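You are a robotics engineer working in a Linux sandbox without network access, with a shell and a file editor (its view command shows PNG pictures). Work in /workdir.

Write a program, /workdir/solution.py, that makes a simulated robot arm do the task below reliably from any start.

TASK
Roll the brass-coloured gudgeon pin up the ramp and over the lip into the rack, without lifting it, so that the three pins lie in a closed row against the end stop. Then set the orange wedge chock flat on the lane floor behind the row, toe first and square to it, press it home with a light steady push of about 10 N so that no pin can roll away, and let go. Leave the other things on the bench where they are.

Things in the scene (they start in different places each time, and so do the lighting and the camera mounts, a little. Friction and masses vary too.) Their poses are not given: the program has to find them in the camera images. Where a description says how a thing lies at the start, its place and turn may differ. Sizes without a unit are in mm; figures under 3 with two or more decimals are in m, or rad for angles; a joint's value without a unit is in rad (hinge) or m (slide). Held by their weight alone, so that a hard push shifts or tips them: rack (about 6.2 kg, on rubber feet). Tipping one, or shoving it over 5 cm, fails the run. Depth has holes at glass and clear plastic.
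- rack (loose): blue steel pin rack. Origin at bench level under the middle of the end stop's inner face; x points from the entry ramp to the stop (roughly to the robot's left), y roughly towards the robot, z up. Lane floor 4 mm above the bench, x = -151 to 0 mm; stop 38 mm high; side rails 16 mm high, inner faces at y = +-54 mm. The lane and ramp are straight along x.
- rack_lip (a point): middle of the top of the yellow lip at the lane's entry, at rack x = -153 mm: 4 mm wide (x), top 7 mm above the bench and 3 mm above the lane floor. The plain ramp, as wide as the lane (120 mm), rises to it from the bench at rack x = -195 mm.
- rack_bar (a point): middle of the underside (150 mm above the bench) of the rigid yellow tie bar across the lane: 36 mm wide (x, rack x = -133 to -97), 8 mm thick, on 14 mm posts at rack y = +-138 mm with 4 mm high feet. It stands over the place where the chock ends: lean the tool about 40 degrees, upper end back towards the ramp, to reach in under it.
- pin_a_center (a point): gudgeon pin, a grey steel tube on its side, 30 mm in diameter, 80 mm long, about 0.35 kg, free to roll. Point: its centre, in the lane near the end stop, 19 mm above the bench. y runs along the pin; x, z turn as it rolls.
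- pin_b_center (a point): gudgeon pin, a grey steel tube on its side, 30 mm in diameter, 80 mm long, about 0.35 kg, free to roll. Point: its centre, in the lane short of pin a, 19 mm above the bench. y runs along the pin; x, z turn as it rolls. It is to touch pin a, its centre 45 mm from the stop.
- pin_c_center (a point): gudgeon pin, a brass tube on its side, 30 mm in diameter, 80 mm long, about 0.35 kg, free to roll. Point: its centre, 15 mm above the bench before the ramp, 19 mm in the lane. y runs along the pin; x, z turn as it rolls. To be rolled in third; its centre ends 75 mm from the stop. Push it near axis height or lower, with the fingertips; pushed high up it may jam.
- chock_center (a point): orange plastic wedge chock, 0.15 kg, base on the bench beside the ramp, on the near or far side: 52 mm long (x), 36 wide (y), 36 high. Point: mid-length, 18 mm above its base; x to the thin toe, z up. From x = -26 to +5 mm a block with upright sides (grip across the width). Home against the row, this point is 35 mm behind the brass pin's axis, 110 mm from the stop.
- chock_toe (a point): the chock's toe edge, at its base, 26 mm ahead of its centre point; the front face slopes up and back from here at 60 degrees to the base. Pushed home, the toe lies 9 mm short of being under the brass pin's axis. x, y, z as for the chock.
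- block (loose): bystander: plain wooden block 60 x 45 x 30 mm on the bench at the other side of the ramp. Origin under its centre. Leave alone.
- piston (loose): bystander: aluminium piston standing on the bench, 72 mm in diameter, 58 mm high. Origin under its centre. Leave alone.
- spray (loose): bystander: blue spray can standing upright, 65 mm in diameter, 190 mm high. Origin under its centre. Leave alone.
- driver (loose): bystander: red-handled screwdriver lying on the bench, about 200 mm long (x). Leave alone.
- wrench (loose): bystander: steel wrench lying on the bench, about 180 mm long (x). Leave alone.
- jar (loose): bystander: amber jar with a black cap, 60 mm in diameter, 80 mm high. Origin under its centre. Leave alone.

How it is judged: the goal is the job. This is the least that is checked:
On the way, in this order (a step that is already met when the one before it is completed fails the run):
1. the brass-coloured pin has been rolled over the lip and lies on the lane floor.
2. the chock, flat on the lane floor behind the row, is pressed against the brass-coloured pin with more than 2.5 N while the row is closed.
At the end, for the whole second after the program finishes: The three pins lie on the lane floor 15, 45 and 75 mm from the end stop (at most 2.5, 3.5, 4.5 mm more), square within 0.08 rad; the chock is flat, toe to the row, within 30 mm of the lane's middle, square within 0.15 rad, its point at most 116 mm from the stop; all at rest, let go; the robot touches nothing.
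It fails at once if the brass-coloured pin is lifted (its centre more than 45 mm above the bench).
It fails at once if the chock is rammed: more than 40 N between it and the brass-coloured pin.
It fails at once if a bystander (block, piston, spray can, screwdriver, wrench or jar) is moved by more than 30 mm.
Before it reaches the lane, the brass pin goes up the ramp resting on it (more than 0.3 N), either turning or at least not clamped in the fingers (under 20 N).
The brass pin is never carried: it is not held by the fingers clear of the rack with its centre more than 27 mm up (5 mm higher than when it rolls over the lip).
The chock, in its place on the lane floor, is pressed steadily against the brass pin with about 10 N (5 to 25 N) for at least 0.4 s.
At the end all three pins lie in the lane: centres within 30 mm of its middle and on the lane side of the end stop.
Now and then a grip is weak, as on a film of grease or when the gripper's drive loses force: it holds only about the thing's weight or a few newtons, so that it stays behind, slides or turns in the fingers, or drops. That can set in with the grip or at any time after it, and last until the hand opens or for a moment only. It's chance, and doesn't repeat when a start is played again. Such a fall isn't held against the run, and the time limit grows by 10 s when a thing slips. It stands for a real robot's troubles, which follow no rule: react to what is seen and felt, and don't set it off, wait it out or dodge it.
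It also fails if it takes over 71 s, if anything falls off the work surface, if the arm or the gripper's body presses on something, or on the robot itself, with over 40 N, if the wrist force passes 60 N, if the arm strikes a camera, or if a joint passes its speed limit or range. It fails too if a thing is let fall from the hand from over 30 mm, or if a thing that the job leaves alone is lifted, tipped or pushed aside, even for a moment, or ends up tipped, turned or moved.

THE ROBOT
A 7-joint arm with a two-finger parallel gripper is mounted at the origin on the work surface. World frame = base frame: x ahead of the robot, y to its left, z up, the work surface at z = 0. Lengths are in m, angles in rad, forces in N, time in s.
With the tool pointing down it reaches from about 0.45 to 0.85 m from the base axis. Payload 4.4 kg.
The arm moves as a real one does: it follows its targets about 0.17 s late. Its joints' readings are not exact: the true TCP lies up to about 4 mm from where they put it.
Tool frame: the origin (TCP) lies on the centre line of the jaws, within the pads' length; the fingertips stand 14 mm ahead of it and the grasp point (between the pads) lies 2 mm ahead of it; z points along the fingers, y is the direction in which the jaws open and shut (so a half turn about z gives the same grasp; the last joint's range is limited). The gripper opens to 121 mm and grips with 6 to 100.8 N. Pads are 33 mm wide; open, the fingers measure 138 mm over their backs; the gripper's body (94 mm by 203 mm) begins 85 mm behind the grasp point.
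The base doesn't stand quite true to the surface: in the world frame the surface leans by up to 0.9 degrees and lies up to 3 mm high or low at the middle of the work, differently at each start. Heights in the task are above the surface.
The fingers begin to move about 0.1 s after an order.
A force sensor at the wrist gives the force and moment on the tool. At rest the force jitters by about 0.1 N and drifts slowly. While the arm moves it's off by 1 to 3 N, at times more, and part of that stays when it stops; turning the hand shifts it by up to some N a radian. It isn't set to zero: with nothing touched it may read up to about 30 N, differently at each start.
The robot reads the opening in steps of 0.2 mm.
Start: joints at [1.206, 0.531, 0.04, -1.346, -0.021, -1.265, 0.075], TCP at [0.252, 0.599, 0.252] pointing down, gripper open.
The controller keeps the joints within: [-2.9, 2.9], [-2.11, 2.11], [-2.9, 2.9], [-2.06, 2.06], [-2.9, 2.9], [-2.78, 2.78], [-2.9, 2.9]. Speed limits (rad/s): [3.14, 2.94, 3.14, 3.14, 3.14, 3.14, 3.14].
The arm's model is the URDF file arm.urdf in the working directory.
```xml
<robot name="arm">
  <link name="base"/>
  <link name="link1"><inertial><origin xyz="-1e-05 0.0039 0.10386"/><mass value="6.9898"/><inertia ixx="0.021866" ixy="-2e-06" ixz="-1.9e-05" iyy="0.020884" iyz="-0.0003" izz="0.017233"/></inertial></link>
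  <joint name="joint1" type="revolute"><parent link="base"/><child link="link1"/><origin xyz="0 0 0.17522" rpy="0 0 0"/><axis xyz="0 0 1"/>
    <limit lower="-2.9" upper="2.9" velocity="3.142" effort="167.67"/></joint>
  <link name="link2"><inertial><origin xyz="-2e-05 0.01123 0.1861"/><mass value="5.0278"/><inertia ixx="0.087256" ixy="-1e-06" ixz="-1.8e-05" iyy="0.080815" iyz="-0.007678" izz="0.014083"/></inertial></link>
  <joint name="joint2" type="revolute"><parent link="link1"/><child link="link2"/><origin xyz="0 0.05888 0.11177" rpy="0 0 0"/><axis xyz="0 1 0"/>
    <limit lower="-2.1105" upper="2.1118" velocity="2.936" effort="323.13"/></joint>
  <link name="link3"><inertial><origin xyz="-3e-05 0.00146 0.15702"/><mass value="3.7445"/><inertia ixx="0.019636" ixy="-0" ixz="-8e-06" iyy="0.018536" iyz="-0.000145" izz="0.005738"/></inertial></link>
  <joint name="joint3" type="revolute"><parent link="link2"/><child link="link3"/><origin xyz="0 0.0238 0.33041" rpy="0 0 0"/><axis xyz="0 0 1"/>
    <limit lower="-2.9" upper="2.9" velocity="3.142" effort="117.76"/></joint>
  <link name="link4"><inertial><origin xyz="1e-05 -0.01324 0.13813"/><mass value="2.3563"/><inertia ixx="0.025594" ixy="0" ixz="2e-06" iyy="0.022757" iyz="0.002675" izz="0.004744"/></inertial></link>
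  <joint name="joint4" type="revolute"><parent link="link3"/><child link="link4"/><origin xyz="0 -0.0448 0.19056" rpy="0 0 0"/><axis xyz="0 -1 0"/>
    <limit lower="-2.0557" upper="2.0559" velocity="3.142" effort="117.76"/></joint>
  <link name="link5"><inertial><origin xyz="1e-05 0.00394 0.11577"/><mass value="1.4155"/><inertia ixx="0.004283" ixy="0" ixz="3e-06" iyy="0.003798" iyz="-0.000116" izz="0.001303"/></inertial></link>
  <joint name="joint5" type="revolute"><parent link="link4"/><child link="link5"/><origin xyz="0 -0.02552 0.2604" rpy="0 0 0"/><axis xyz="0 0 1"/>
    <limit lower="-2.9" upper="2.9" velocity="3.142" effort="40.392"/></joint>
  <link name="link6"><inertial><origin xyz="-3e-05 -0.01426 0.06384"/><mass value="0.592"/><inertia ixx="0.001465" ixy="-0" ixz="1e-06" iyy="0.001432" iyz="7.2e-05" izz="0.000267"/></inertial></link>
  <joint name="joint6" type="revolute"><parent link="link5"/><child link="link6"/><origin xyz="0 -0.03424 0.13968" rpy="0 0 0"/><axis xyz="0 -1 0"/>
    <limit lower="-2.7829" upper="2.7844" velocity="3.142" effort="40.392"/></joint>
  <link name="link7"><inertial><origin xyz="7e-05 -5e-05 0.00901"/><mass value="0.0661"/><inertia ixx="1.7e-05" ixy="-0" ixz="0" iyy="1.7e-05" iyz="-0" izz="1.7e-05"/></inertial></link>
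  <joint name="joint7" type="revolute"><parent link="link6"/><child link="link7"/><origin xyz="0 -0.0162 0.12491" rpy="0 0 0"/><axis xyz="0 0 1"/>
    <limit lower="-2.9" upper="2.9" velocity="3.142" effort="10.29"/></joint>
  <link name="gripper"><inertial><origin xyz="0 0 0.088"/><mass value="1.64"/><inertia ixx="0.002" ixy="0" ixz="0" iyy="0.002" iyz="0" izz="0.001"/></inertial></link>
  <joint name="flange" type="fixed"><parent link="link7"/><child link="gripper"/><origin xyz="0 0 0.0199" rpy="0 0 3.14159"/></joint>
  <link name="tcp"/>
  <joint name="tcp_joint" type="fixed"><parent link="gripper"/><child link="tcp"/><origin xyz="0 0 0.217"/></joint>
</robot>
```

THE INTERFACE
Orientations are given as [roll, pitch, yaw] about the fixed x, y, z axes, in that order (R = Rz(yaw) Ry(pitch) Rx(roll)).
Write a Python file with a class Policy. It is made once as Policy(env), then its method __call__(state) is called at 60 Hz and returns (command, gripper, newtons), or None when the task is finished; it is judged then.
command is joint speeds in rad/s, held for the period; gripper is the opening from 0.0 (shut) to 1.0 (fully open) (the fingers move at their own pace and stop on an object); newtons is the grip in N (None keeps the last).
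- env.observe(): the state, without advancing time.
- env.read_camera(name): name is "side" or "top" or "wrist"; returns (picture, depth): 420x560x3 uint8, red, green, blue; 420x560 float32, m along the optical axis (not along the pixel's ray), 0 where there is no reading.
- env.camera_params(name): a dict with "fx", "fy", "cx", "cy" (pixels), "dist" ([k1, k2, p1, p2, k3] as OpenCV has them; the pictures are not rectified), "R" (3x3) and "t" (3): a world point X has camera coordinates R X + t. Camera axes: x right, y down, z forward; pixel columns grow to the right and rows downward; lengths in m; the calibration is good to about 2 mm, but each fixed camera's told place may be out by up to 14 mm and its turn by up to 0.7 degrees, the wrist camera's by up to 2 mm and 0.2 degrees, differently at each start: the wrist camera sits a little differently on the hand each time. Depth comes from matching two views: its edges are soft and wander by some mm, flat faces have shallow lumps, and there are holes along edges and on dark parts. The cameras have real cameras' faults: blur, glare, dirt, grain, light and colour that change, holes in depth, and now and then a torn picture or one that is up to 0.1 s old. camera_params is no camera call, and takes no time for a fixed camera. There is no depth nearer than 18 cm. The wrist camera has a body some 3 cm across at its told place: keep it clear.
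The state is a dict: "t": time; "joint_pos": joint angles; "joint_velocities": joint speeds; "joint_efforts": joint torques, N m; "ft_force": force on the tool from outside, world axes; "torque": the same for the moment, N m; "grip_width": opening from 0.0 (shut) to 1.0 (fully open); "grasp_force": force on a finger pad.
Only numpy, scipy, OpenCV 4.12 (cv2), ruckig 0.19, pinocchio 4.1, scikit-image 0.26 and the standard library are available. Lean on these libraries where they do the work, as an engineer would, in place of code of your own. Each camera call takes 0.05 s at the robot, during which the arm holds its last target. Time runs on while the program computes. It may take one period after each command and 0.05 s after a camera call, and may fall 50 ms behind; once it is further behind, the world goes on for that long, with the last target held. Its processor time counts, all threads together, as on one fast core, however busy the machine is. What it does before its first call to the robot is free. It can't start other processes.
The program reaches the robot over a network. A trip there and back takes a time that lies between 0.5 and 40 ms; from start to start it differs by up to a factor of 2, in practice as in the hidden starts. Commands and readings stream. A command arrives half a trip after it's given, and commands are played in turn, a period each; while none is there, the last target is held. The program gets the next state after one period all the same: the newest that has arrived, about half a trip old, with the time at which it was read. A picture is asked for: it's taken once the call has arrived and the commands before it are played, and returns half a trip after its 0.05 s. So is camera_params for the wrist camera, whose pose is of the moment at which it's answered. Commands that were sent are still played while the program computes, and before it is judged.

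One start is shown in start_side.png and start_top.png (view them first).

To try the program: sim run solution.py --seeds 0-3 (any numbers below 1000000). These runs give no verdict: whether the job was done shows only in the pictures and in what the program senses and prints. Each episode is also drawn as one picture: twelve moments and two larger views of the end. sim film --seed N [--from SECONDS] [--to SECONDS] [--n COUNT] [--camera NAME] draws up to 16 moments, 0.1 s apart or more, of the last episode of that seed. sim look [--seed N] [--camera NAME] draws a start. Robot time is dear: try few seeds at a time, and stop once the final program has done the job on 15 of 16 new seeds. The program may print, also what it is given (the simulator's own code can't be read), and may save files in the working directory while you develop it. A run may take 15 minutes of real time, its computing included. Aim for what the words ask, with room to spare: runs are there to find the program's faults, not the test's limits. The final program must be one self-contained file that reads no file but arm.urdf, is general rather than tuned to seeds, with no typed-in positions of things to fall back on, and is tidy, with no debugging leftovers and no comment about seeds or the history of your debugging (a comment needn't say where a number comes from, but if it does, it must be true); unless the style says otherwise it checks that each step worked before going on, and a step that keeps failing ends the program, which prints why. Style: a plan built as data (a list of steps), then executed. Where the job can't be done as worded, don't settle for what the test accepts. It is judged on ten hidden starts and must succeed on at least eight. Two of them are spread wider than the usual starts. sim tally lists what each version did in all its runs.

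View /workdir/start_side.png

View /workdir/start_top.png

```bash
cd /workdir; ls -la; sim --help; sim run --help; sim film --help; sim look --help; nproc; python -V
```

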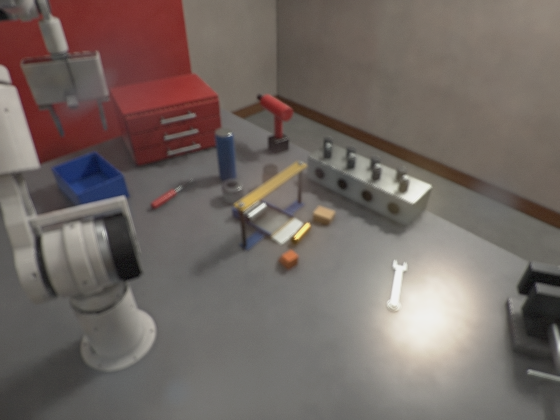

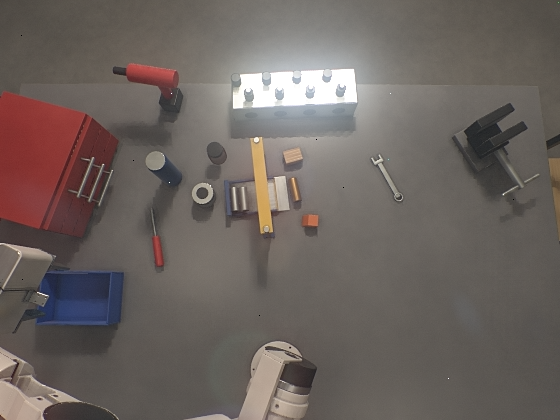

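```text
total 556
drwxr-xr-x  3 agent agent   4096 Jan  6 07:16 .
drwxr-xr-x 23 root  root    4096 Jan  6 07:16 ..
-rw-r--r--  1 agent agent   3484 Jan  1  1970 arm.urdf
drwxr-xr-x  2 agent agent   4096 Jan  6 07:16 pics
-rw-r--r--  1 agent agent 279885 Jan  1  1970 start_side.png
-rw-r--r--  1 agent agent 266827 Jan  1  1970 start_top.png
usage: sim [-h] {run,look,film,tally} ...

positional arguments:
  {run,look,film,tally}

options:
  -h, --help            show this help message and exit
usage: sim run [-h] [--seeds SEEDS] [--film] program

positional arguments:
  program

options:
  -h, --help     show this help message and exit
  --seeds SEEDS
  --film
usage: sim film [-h] [--seed SEED] [--from START] [--to STOP] [--n N]
                [--camera CAMERA]

options:
  -h, --help       show this help message and exit
  --seed SEED
  --from START
  --to STOP
  --n N
  --camera CAMERA
usage: sim look [-h] [--seed SEED] [--camera CAMERA]

options:
  -h, --help       show this help message and exit
  --seed SEED
  --camera CAMERA
4
Python 3.13.15
```

```bash
cd /workdir; cat arm.urdf | head -5; ls pics; sim look --seed 1; sim look --seed 2 --camera wrist; sim tally; python -c "import cv2,pinocchio,ruckig,scipy;print('ok')"; pip list 2>/dev/null
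```

```text
<robot name="arm">
  <link name="base"/>
  <link name="link1"><inertial><origin xyz="-1e-05 0.0039 0.10386"/><mass value="6.9898"/><inertia ixx="0.021866" ixy="-2e-06" ixz="-1.9e-05" iyy="0.020884" iyz="-0.0003" izz="0.017233"/></inertial></link>
  <joint name="joint1" type="revolute"><parent link="base"/><child link="link1"/><origin xyz="0 0 0.17522" rpy="0 0 0"/><axis xyz="0 0 1"/>
    <limit lower="-2.9" upper="2.9" velocity="3.142" effort="167.67"/></joint>
picture: /workdir/pics/look_1.png
picture: /workdir/pics/look_2.png
no runs yet
ok
```

View /workdir/pics/look_1.png

View /workdir/pics/look_2.png

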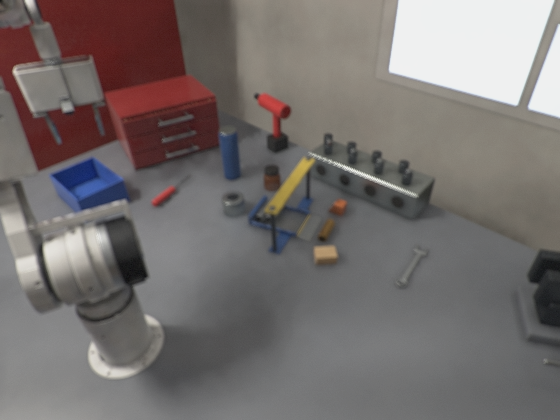

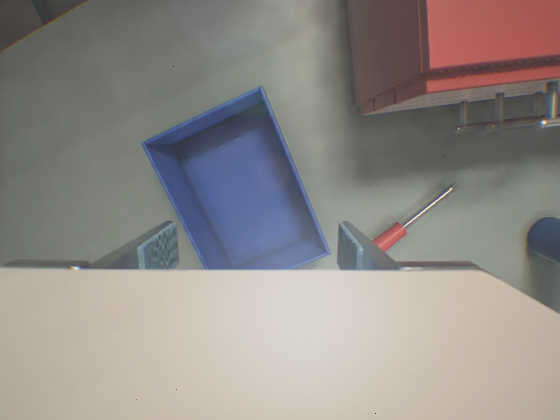

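```bash
mkdir -p /workdir/dev /workdir/data; cd /workdir; cat > dev/grab.py <<'E'
import numpy as np, pickle, time, os
class Policy:
    def __init__(s, env):
        s.env=env; s.n=0
    def __call__(s, st):
        d={'st':st}
        for c in ('top','side','wrist'):
            d[c]=(s.env.read_camera(c), s.env.camera_params(c))
            print(c, s.env.observe()['t'])
        d['top2']=s.env.read_camera('top')
        print(st, d['wrist'][1], d['top'][1], d['side'][1], os.getcwd())
        pickle.dump(d, open('data/g_%d.pkl'%(time.time_ns()),'wb'))
        return None
E
time sim run dev/grab.py --seeds 0-0; ls data pics
```

```text
seed 0: ran (1.52 s)
  peaks (forces smoothed over 0.04 s; joint_speed as a share of its limit): {'wrist_N': 0.05, 'joint_speed': 0.0}
  printed:
    top 0.05
    side 0.1083
    wrist 0.1667
    {'t': 0.0, 'joint_pos': array([ 1.206301  ,  0.53188784,  0.04037127, -1.34582859, -0.02127111,
           -1.26500473,  0.07540365]), 'joint_velocities': array([-0.00312518, -0.00105834, -0.00222831,  0.00056817,  0.00115586,
            0.0046121 ,  0.00080034]), 'joint_efforts': array([-1.11403952e-01, -4.66746845e+01, -2.18607323e+00,  1.81086827e+01,
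           -1.03235310e+00, -5.07076891e-02,  6.72612375e-03]), 'ft_force': array([  8.16229345,  15.92766548, -26.69413184]), 'torque': array([ 0.37777191, -0.48215409, -0.17352006]), 'grasp_force': 0.0, 'grip_width': 1.0006274768824306} {'fx': 292.0166666666667, 'fy': 296.15833333333336, 'cx': 279.5, 'cy': 209.5, 'dist': array([-0.0428, -0.001 ,  0.    ,  0.    ,  0.    ]), 'R': array([[ 0.92138556, -0.3886481 , -0.00114142],
           [-0.37974823, -0.90090345,  0.21015294],
           [-0.08270385, -0.19319844, -0.97766786]]), 't': array([-0.01638539,  0.6081915 ,  0.58920249])} {'fx': 378.0991666666667, 'fy': 377.6208333333334, 'cx': 283.57166666666666, 'cy': 209.75083333333333, 'dist': array([-0.0562 ,  0.06441,  0.0006 ,  0.00081, -0.02084]), 'R': array([[-0.02974823, -0.99949481, -0.01118794],
           [-0.97428438,  0.03149528, -0.22310984],
           [ 0.2233495 ,  0.00426311, -0.97472911]]), 't': array([-0.02551528,  0.53114528,  1.14167857])} {'fx': 404.2675, 'fy': 404.39000000000004, 'cx': 282.69666666666666, 'cy': 211.36083333333335, 'dist': array([ 5.900e-03, -4.444e-02, -1.500e-04, -7.000e-05,  3.001e-02]), 'R': array([[ 0.70699616, -0.70719628, -0.00546389],
           [-0.4365602 , -0.43033239, -0.79008179],
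           [ 0.55639161,  0.56097011, -0.61297709]]), 't': array([-0.38860051,  0.2905517 ,  0.94995548])} /workdir
1 run
data:
g_1799219824667678737.pkl

pics:
look_1.png
look_2.png

real	0m3.034s
user	0m0.020s
sys	0m0.004s
```

```bash
cd /workdir; sim run dev/grab.py --seeds 1-11 >/dev/null; cat > dev/a.py <<'E'
import numpy as np, pickle, glob, cv2, pinocchio as pin
np.set_printoptions(precision=4,suppress=True)
m=pin.buildModelFromUrdf('arm.urdf'); D=m.createData(); f=m.getFrameId('tcp')
ims=[];ds=[]
for p in sorted(glob.glob('data/g_*')):
    d=pickle.load(open(p,'rb'))
    pin.framesForwardKinematics(m,D,d['st']['joint_pos']); T=D.oMf[f]
    c=d['wrist'][1]; C=-c['R'].T@c['t']
    print(T.rotation.T@(C-T.translation), (T.rotation.T@c['R'].T).ravel())
    c=d['top'][1]; print('  top',-c['R'].T@c['t'])
    im,dp=d['top'][0]
    ims.append(cv2.resize(im[100:290,170:380,::-1],None,fx=2,fy=2,interpolation=cv2.INTER_CUBIC))
    v,u=np.mgrid[:420,:560]
    n=cv2.undistortPoints(np.stack([u,v],-1).reshape(-1,1,2).astype(np.float32),np.array([[c['fx'],0,c['cx']],[0,c['fy'],c['cy']],[0,0,1]]),c['dist']).reshape(420,560,2)
    P=(np.dstack([n*dp[...,None],dp])-c['t'])@c['R']
    z=cv2.applyColorMap(np.clip((P[...,2]+.03)/.2*255,0,255).astype(np.uint8),cv2.COLORMAP_TURBO); z[dp==0]=0
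    ds.append(cv2.resize(z[100:290,170:380],None,fx=2,fy=2,interpolation=cv2.INTER_NEAREST))
print(T)
g=lambda L:np.vstack([np.hstack(L[i:i+4]) for i in range(0,12,4)])
cv2.imwrite('pics/a.png',g(ims));cv2.imwrite('pics/b.png',g(ds))
E
python dev/a.py
```

View /workdir/pics/a.png

View /workdir/pics/b.png

```text
[ 0.0683  0.0173 -0.1962] [-0.0005 -0.9778 -0.2095  1.     -0.0003 -0.0011  0.001  -0.2095  0.9778]
  top [ 0.2617 -0.0471  1.231 ]
[ 0.0683  0.0173 -0.1962] [-0.0005 -0.9778 -0.2095  1.     -0.0003 -0.0011  0.001  -0.2095  0.9778]
  top [ 0.2495 -0.0222  1.2463]
[ 0.0683  0.0173 -0.1962] [-0.0005 -0.9778 -0.2095  1.     -0.0003 -0.0011  0.001  -0.2095  0.9778]
  top [ 0.2491 -0.0232  1.2562]
[ 0.0683  0.0173 -0.1962] [-0.0005 -0.9778 -0.2095  1.     -0.0003 -0.0011  0.001  -0.2095  0.9778]
  top [ 0.2459 -0.0318  1.2505]
[ 0.0683  0.0173 -0.1963] [-0.0005 -0.9778 -0.2094  1.     -0.0003 -0.0011  0.001  -0.2094  0.9778]
  top [ 0.2477 -0.0342  1.2483]
[ 0.0683  0.0173 -0.1963] [-0.0005 -0.9778 -0.2094  1.     -0.0003 -0.0011  0.001  -0.2094  0.9778]
  top [ 0.2485 -0.0299  1.2323]
[ 0.0683  0.0172 -0.1962] [-0.0005 -0.9778 -0.2095  1.     -0.0003 -0.0011  0.001  -0.2095  0.9778]
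  top [ 0.285  -0.0412  1.246 ]
[ 0.0683  0.0172 -0.1962] [-0.0005 -0.9778 -0.2094  1.     -0.0003 -0.0011  0.001  -0.2094  0.9778]
  top [ 0.2202 -0.0519  1.2285]
[ 0.0683  0.0172 -0.1962] [-0.0005 -0.9778 -0.2095  1.     -0.0003 -0.0011  0.001  -0.2095  0.9778]
  top [ 0.2765 -0.0196  1.2467]
[ 0.0683  0.0173 -0.1962] [-0.0005 -0.9778 -0.2095  1.     -0.0003 -0.0011  0.001  -0.2095  0.9778]
  top [ 0.2662 -0.0154  1.2534]
[ 0.0683  0.0172 -0.1963] [-0.0005 -0.9778 -0.2094  1.     -0.0003 -0.0011  0.001  -0.2094  0.9778]
  top [ 0.2335 -0.028   1.2527]
[ 0.0683  0.0173 -0.1963] [-0.0005 -0.9778 -0.2094  1.     -0.0003 -0.0011  0.001  -0.2094  0.9778]
  top [ 0.2884 -0.0475  1.2588]
  R =
    0.388183     0.921582 -0.000173387
    0.921582    -0.388183  2.16603e-05
 -4.7344e-05 -0.000168198           -1
  p = 0.252285 0.599036 0.252454
```

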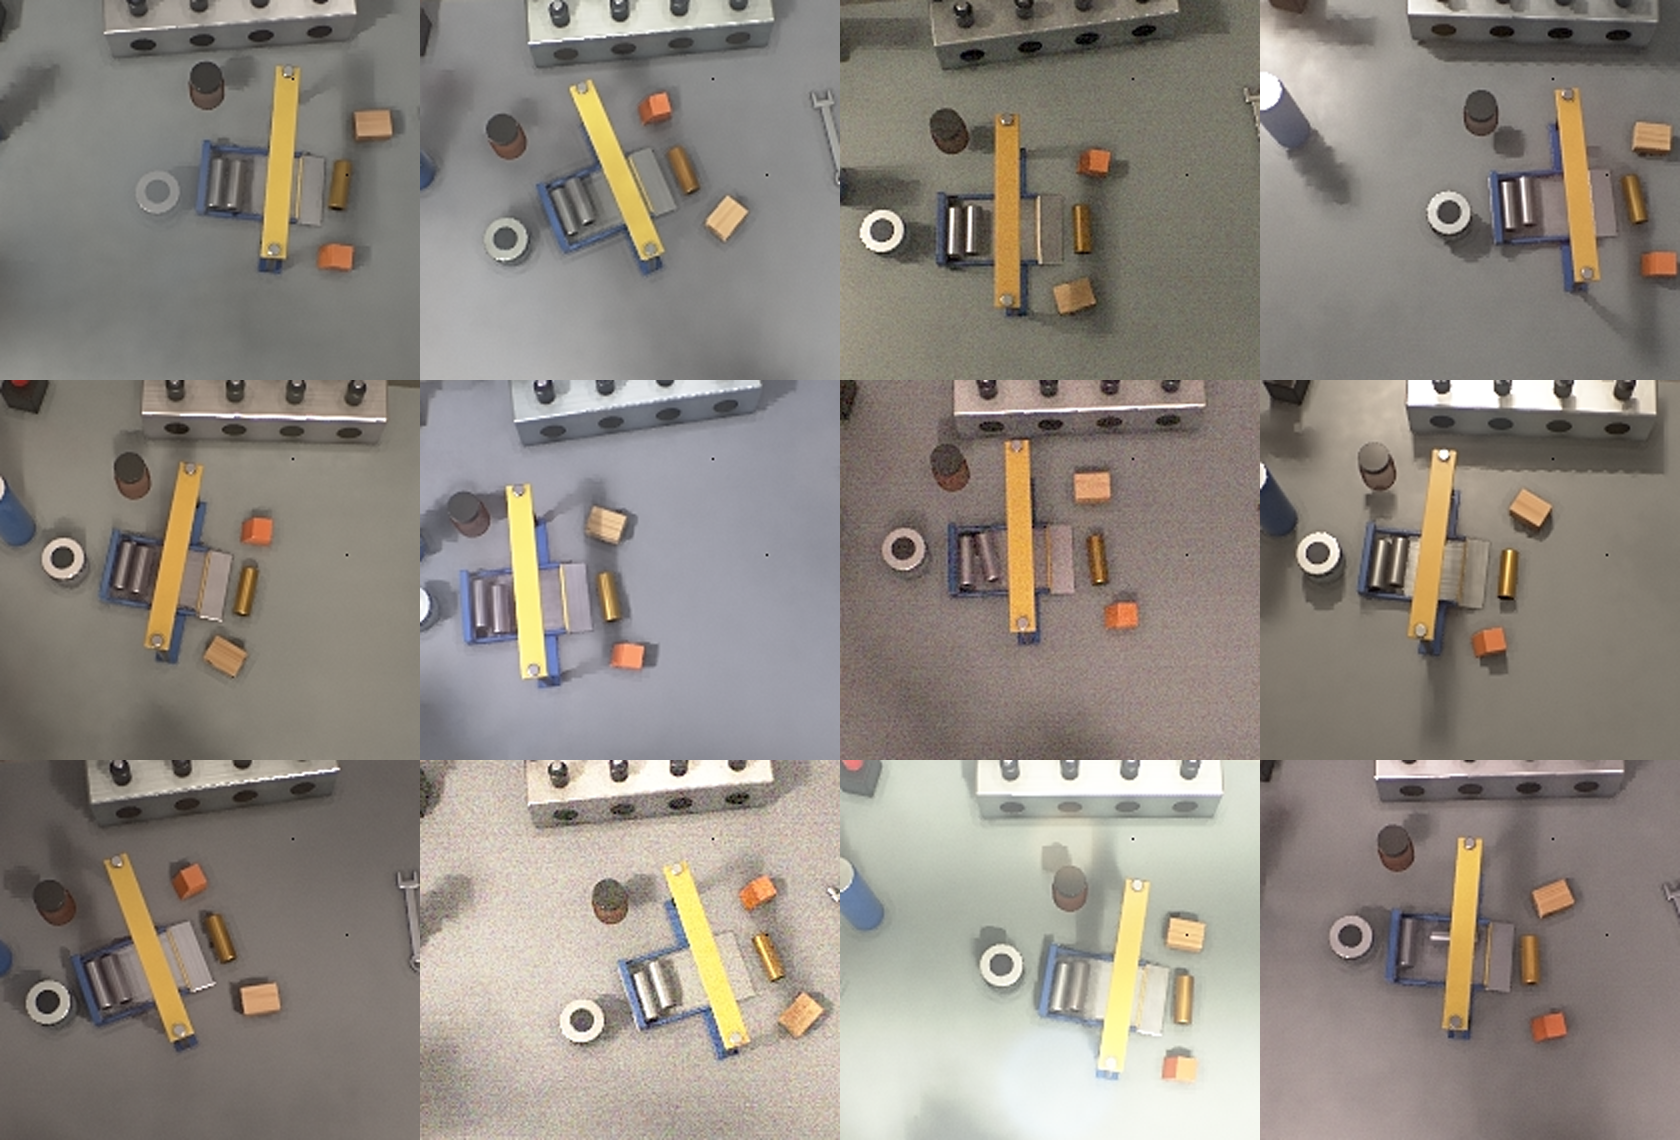

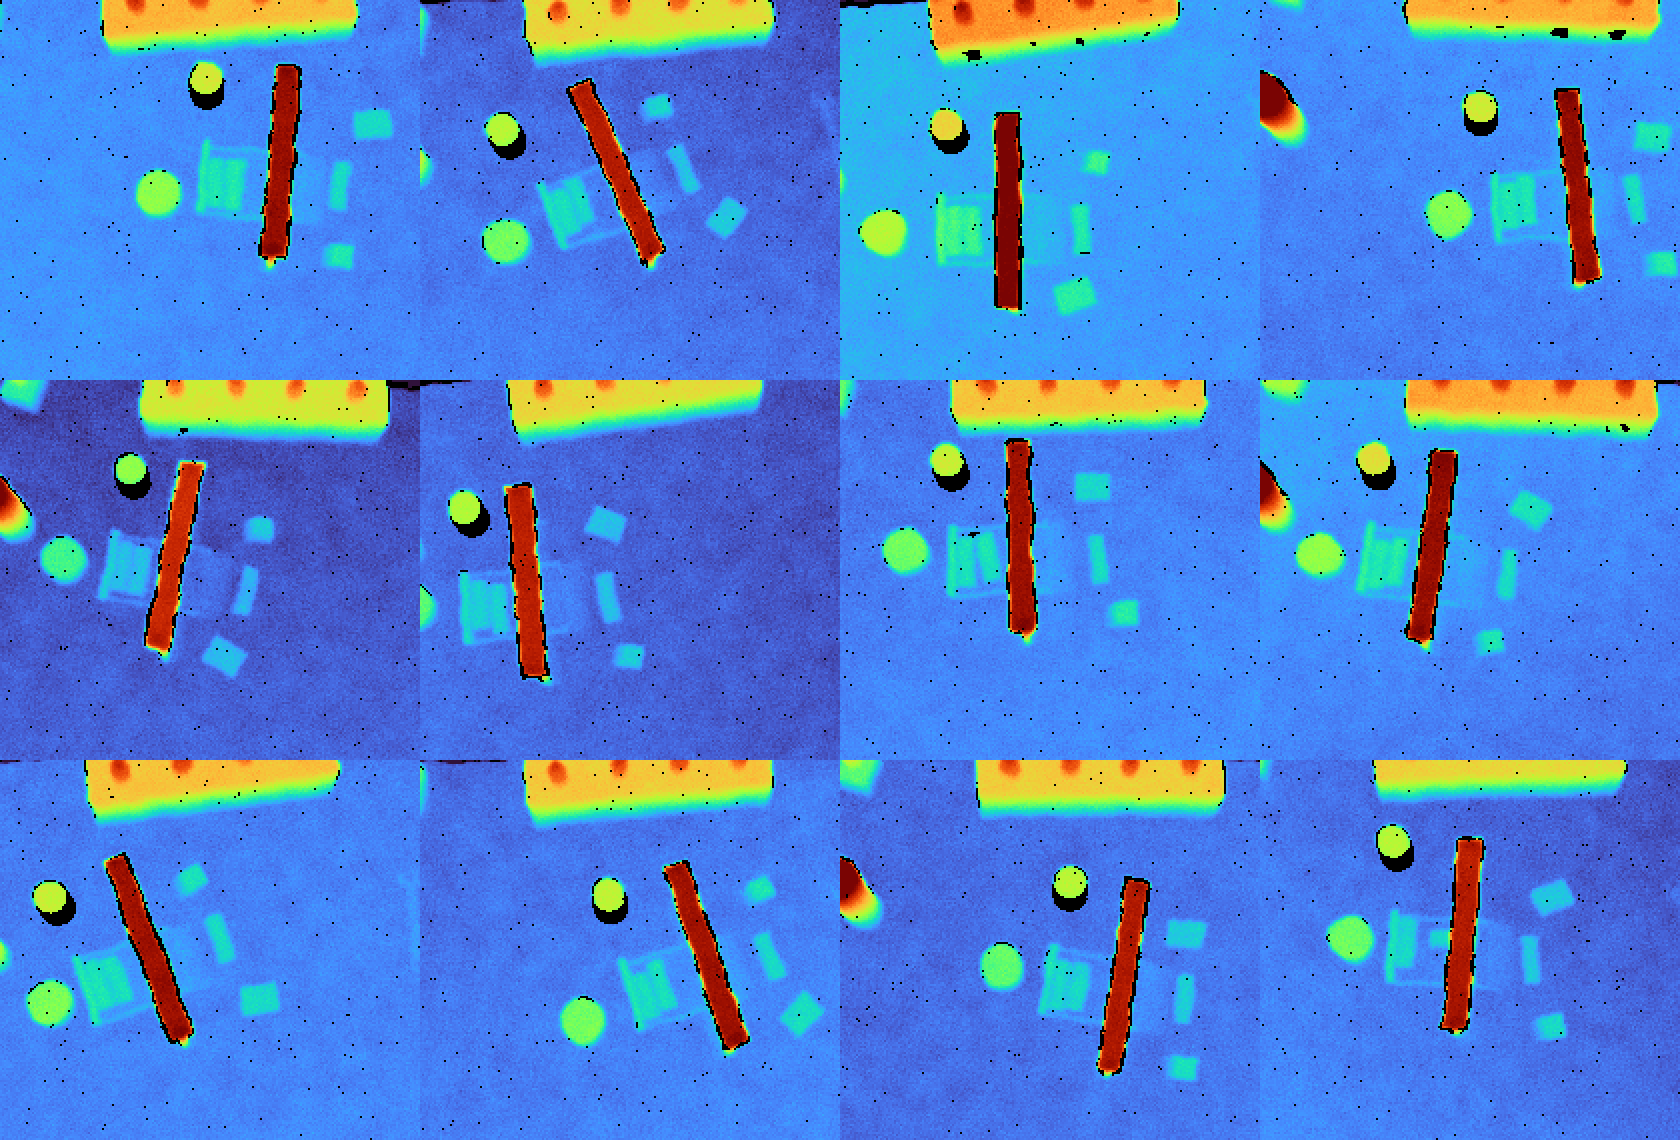

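```bash
cd /workdir; time (for s in $(seq 8 67); do sim look --seed $s --camera top >/dev/null; done); python - <<'E'
import cv2,numpy as np
for k in range(2):
    L=[]
    for s in range(8+30*k,38+30*k):
        im=cv2.imread(f'pics/look_{s}.png'); 
        c=cv2.resize(im[110:280,180:380],None,fx=1.6,fy=1.6,interpolation=cv2.INTER_CUBIC); cv2.putText(c,str(s),(5,20),0,.7,(0,255,0),2); L.append(c)
    cv2.imwrite(f'pics/s{k}.png',np.vstack([np.hstack(L[i:i+6]) for i in range(0,30,6)]))
print(im.shape)
E
```

View /workdir/pics/s0.png

View /workdir/pics/s1.png

```text

real	1m27.681s
user	0m1.317s
sys	0m0.278s
[ WARN:0@0.388] global loadsave.cpp:275 findDecoder imread_('pics/look_63.png'): can't open/read file: check file path/integrity
Traceback (most recent call last):
  File "<stdin>", line 6, in <module>
TypeError: 'NoneType' object is not subscriptable
```

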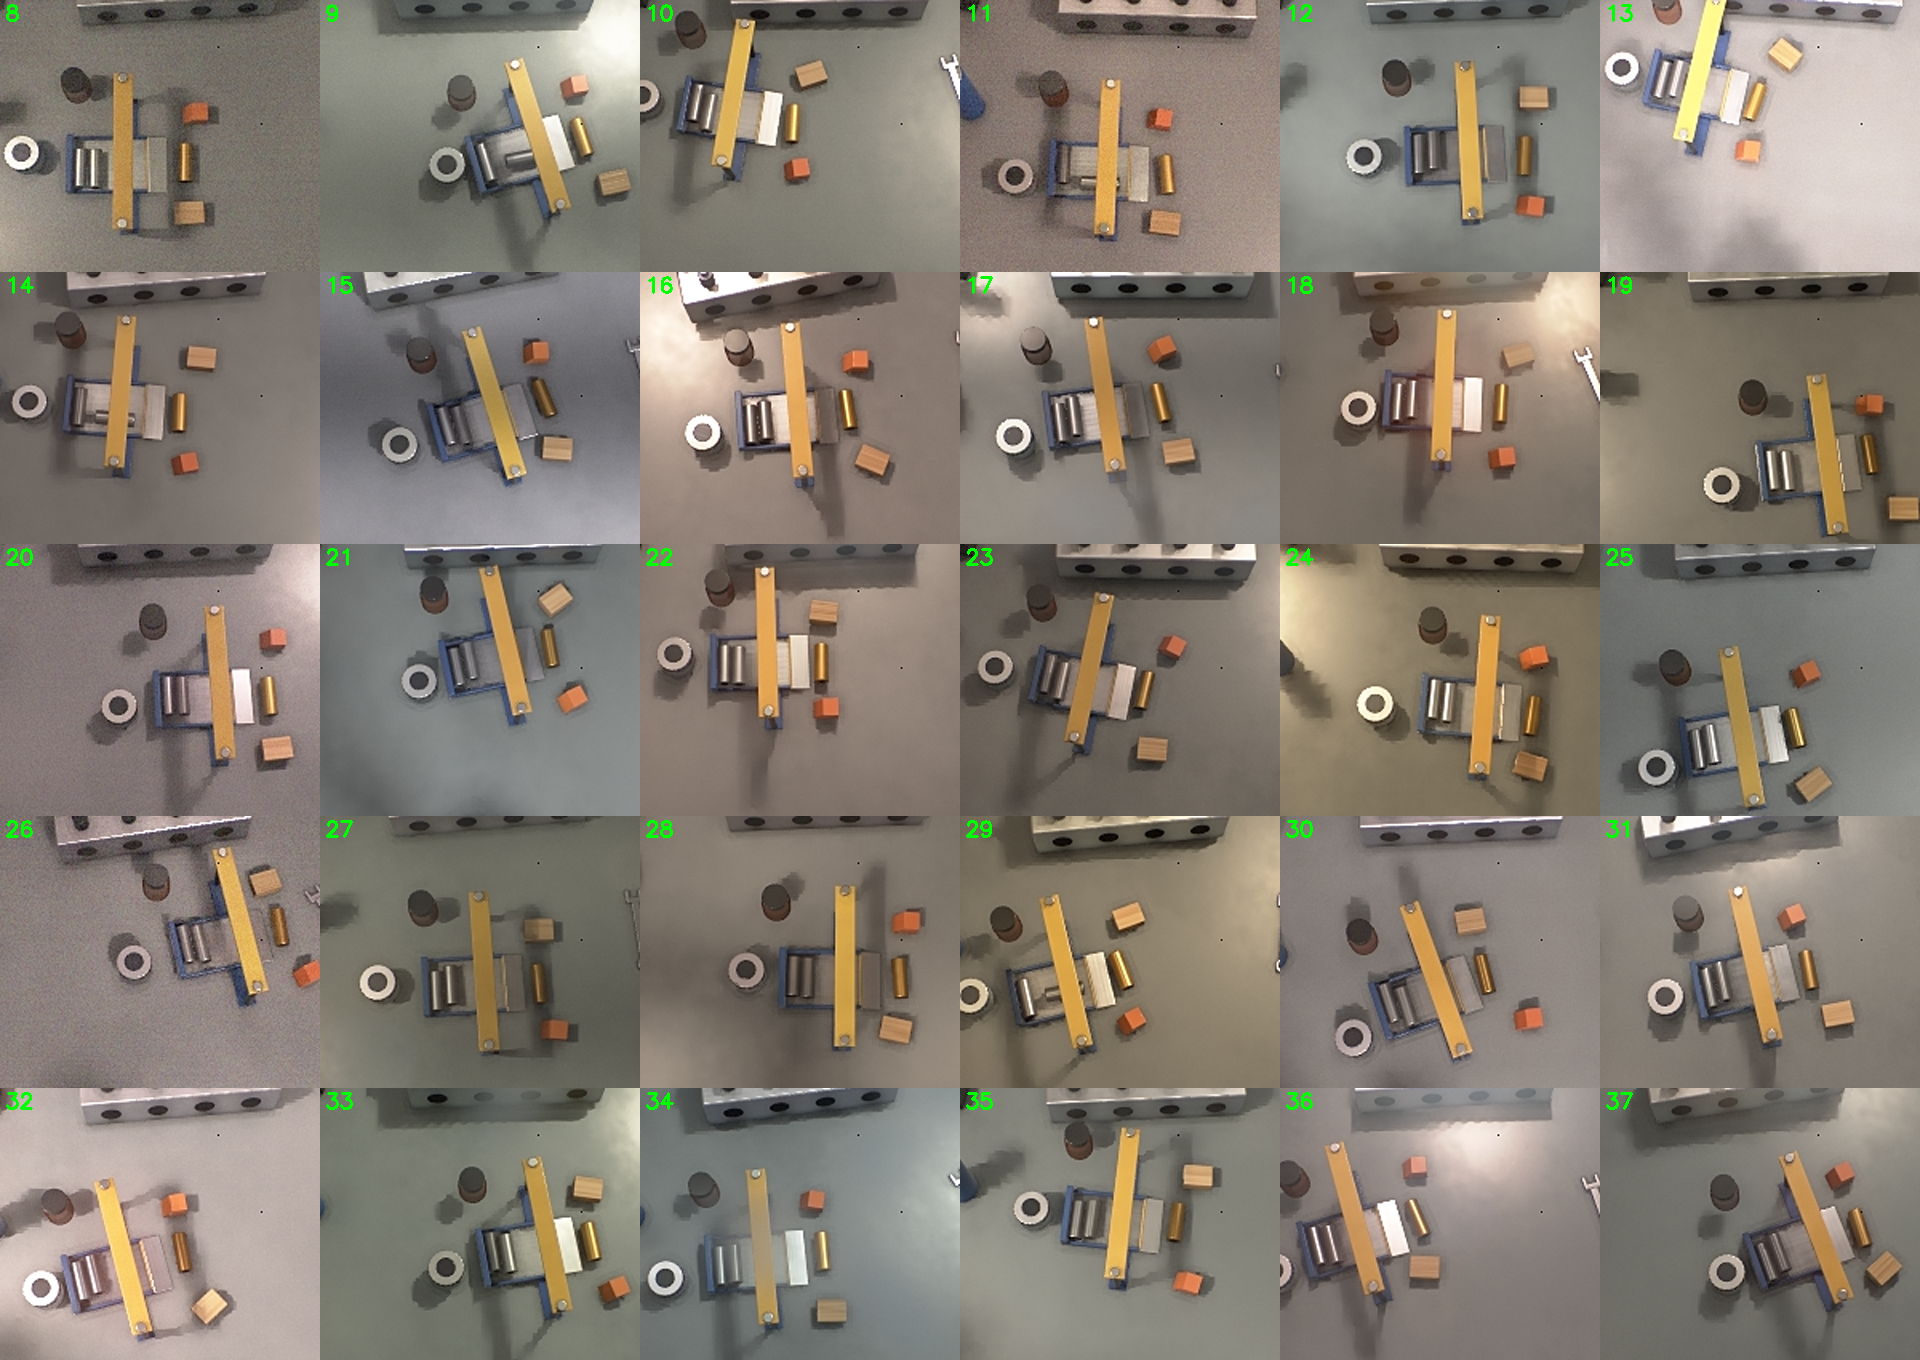

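```text
The path /workdir/pics/s1.png does not exist. Please provide a valid path.
```

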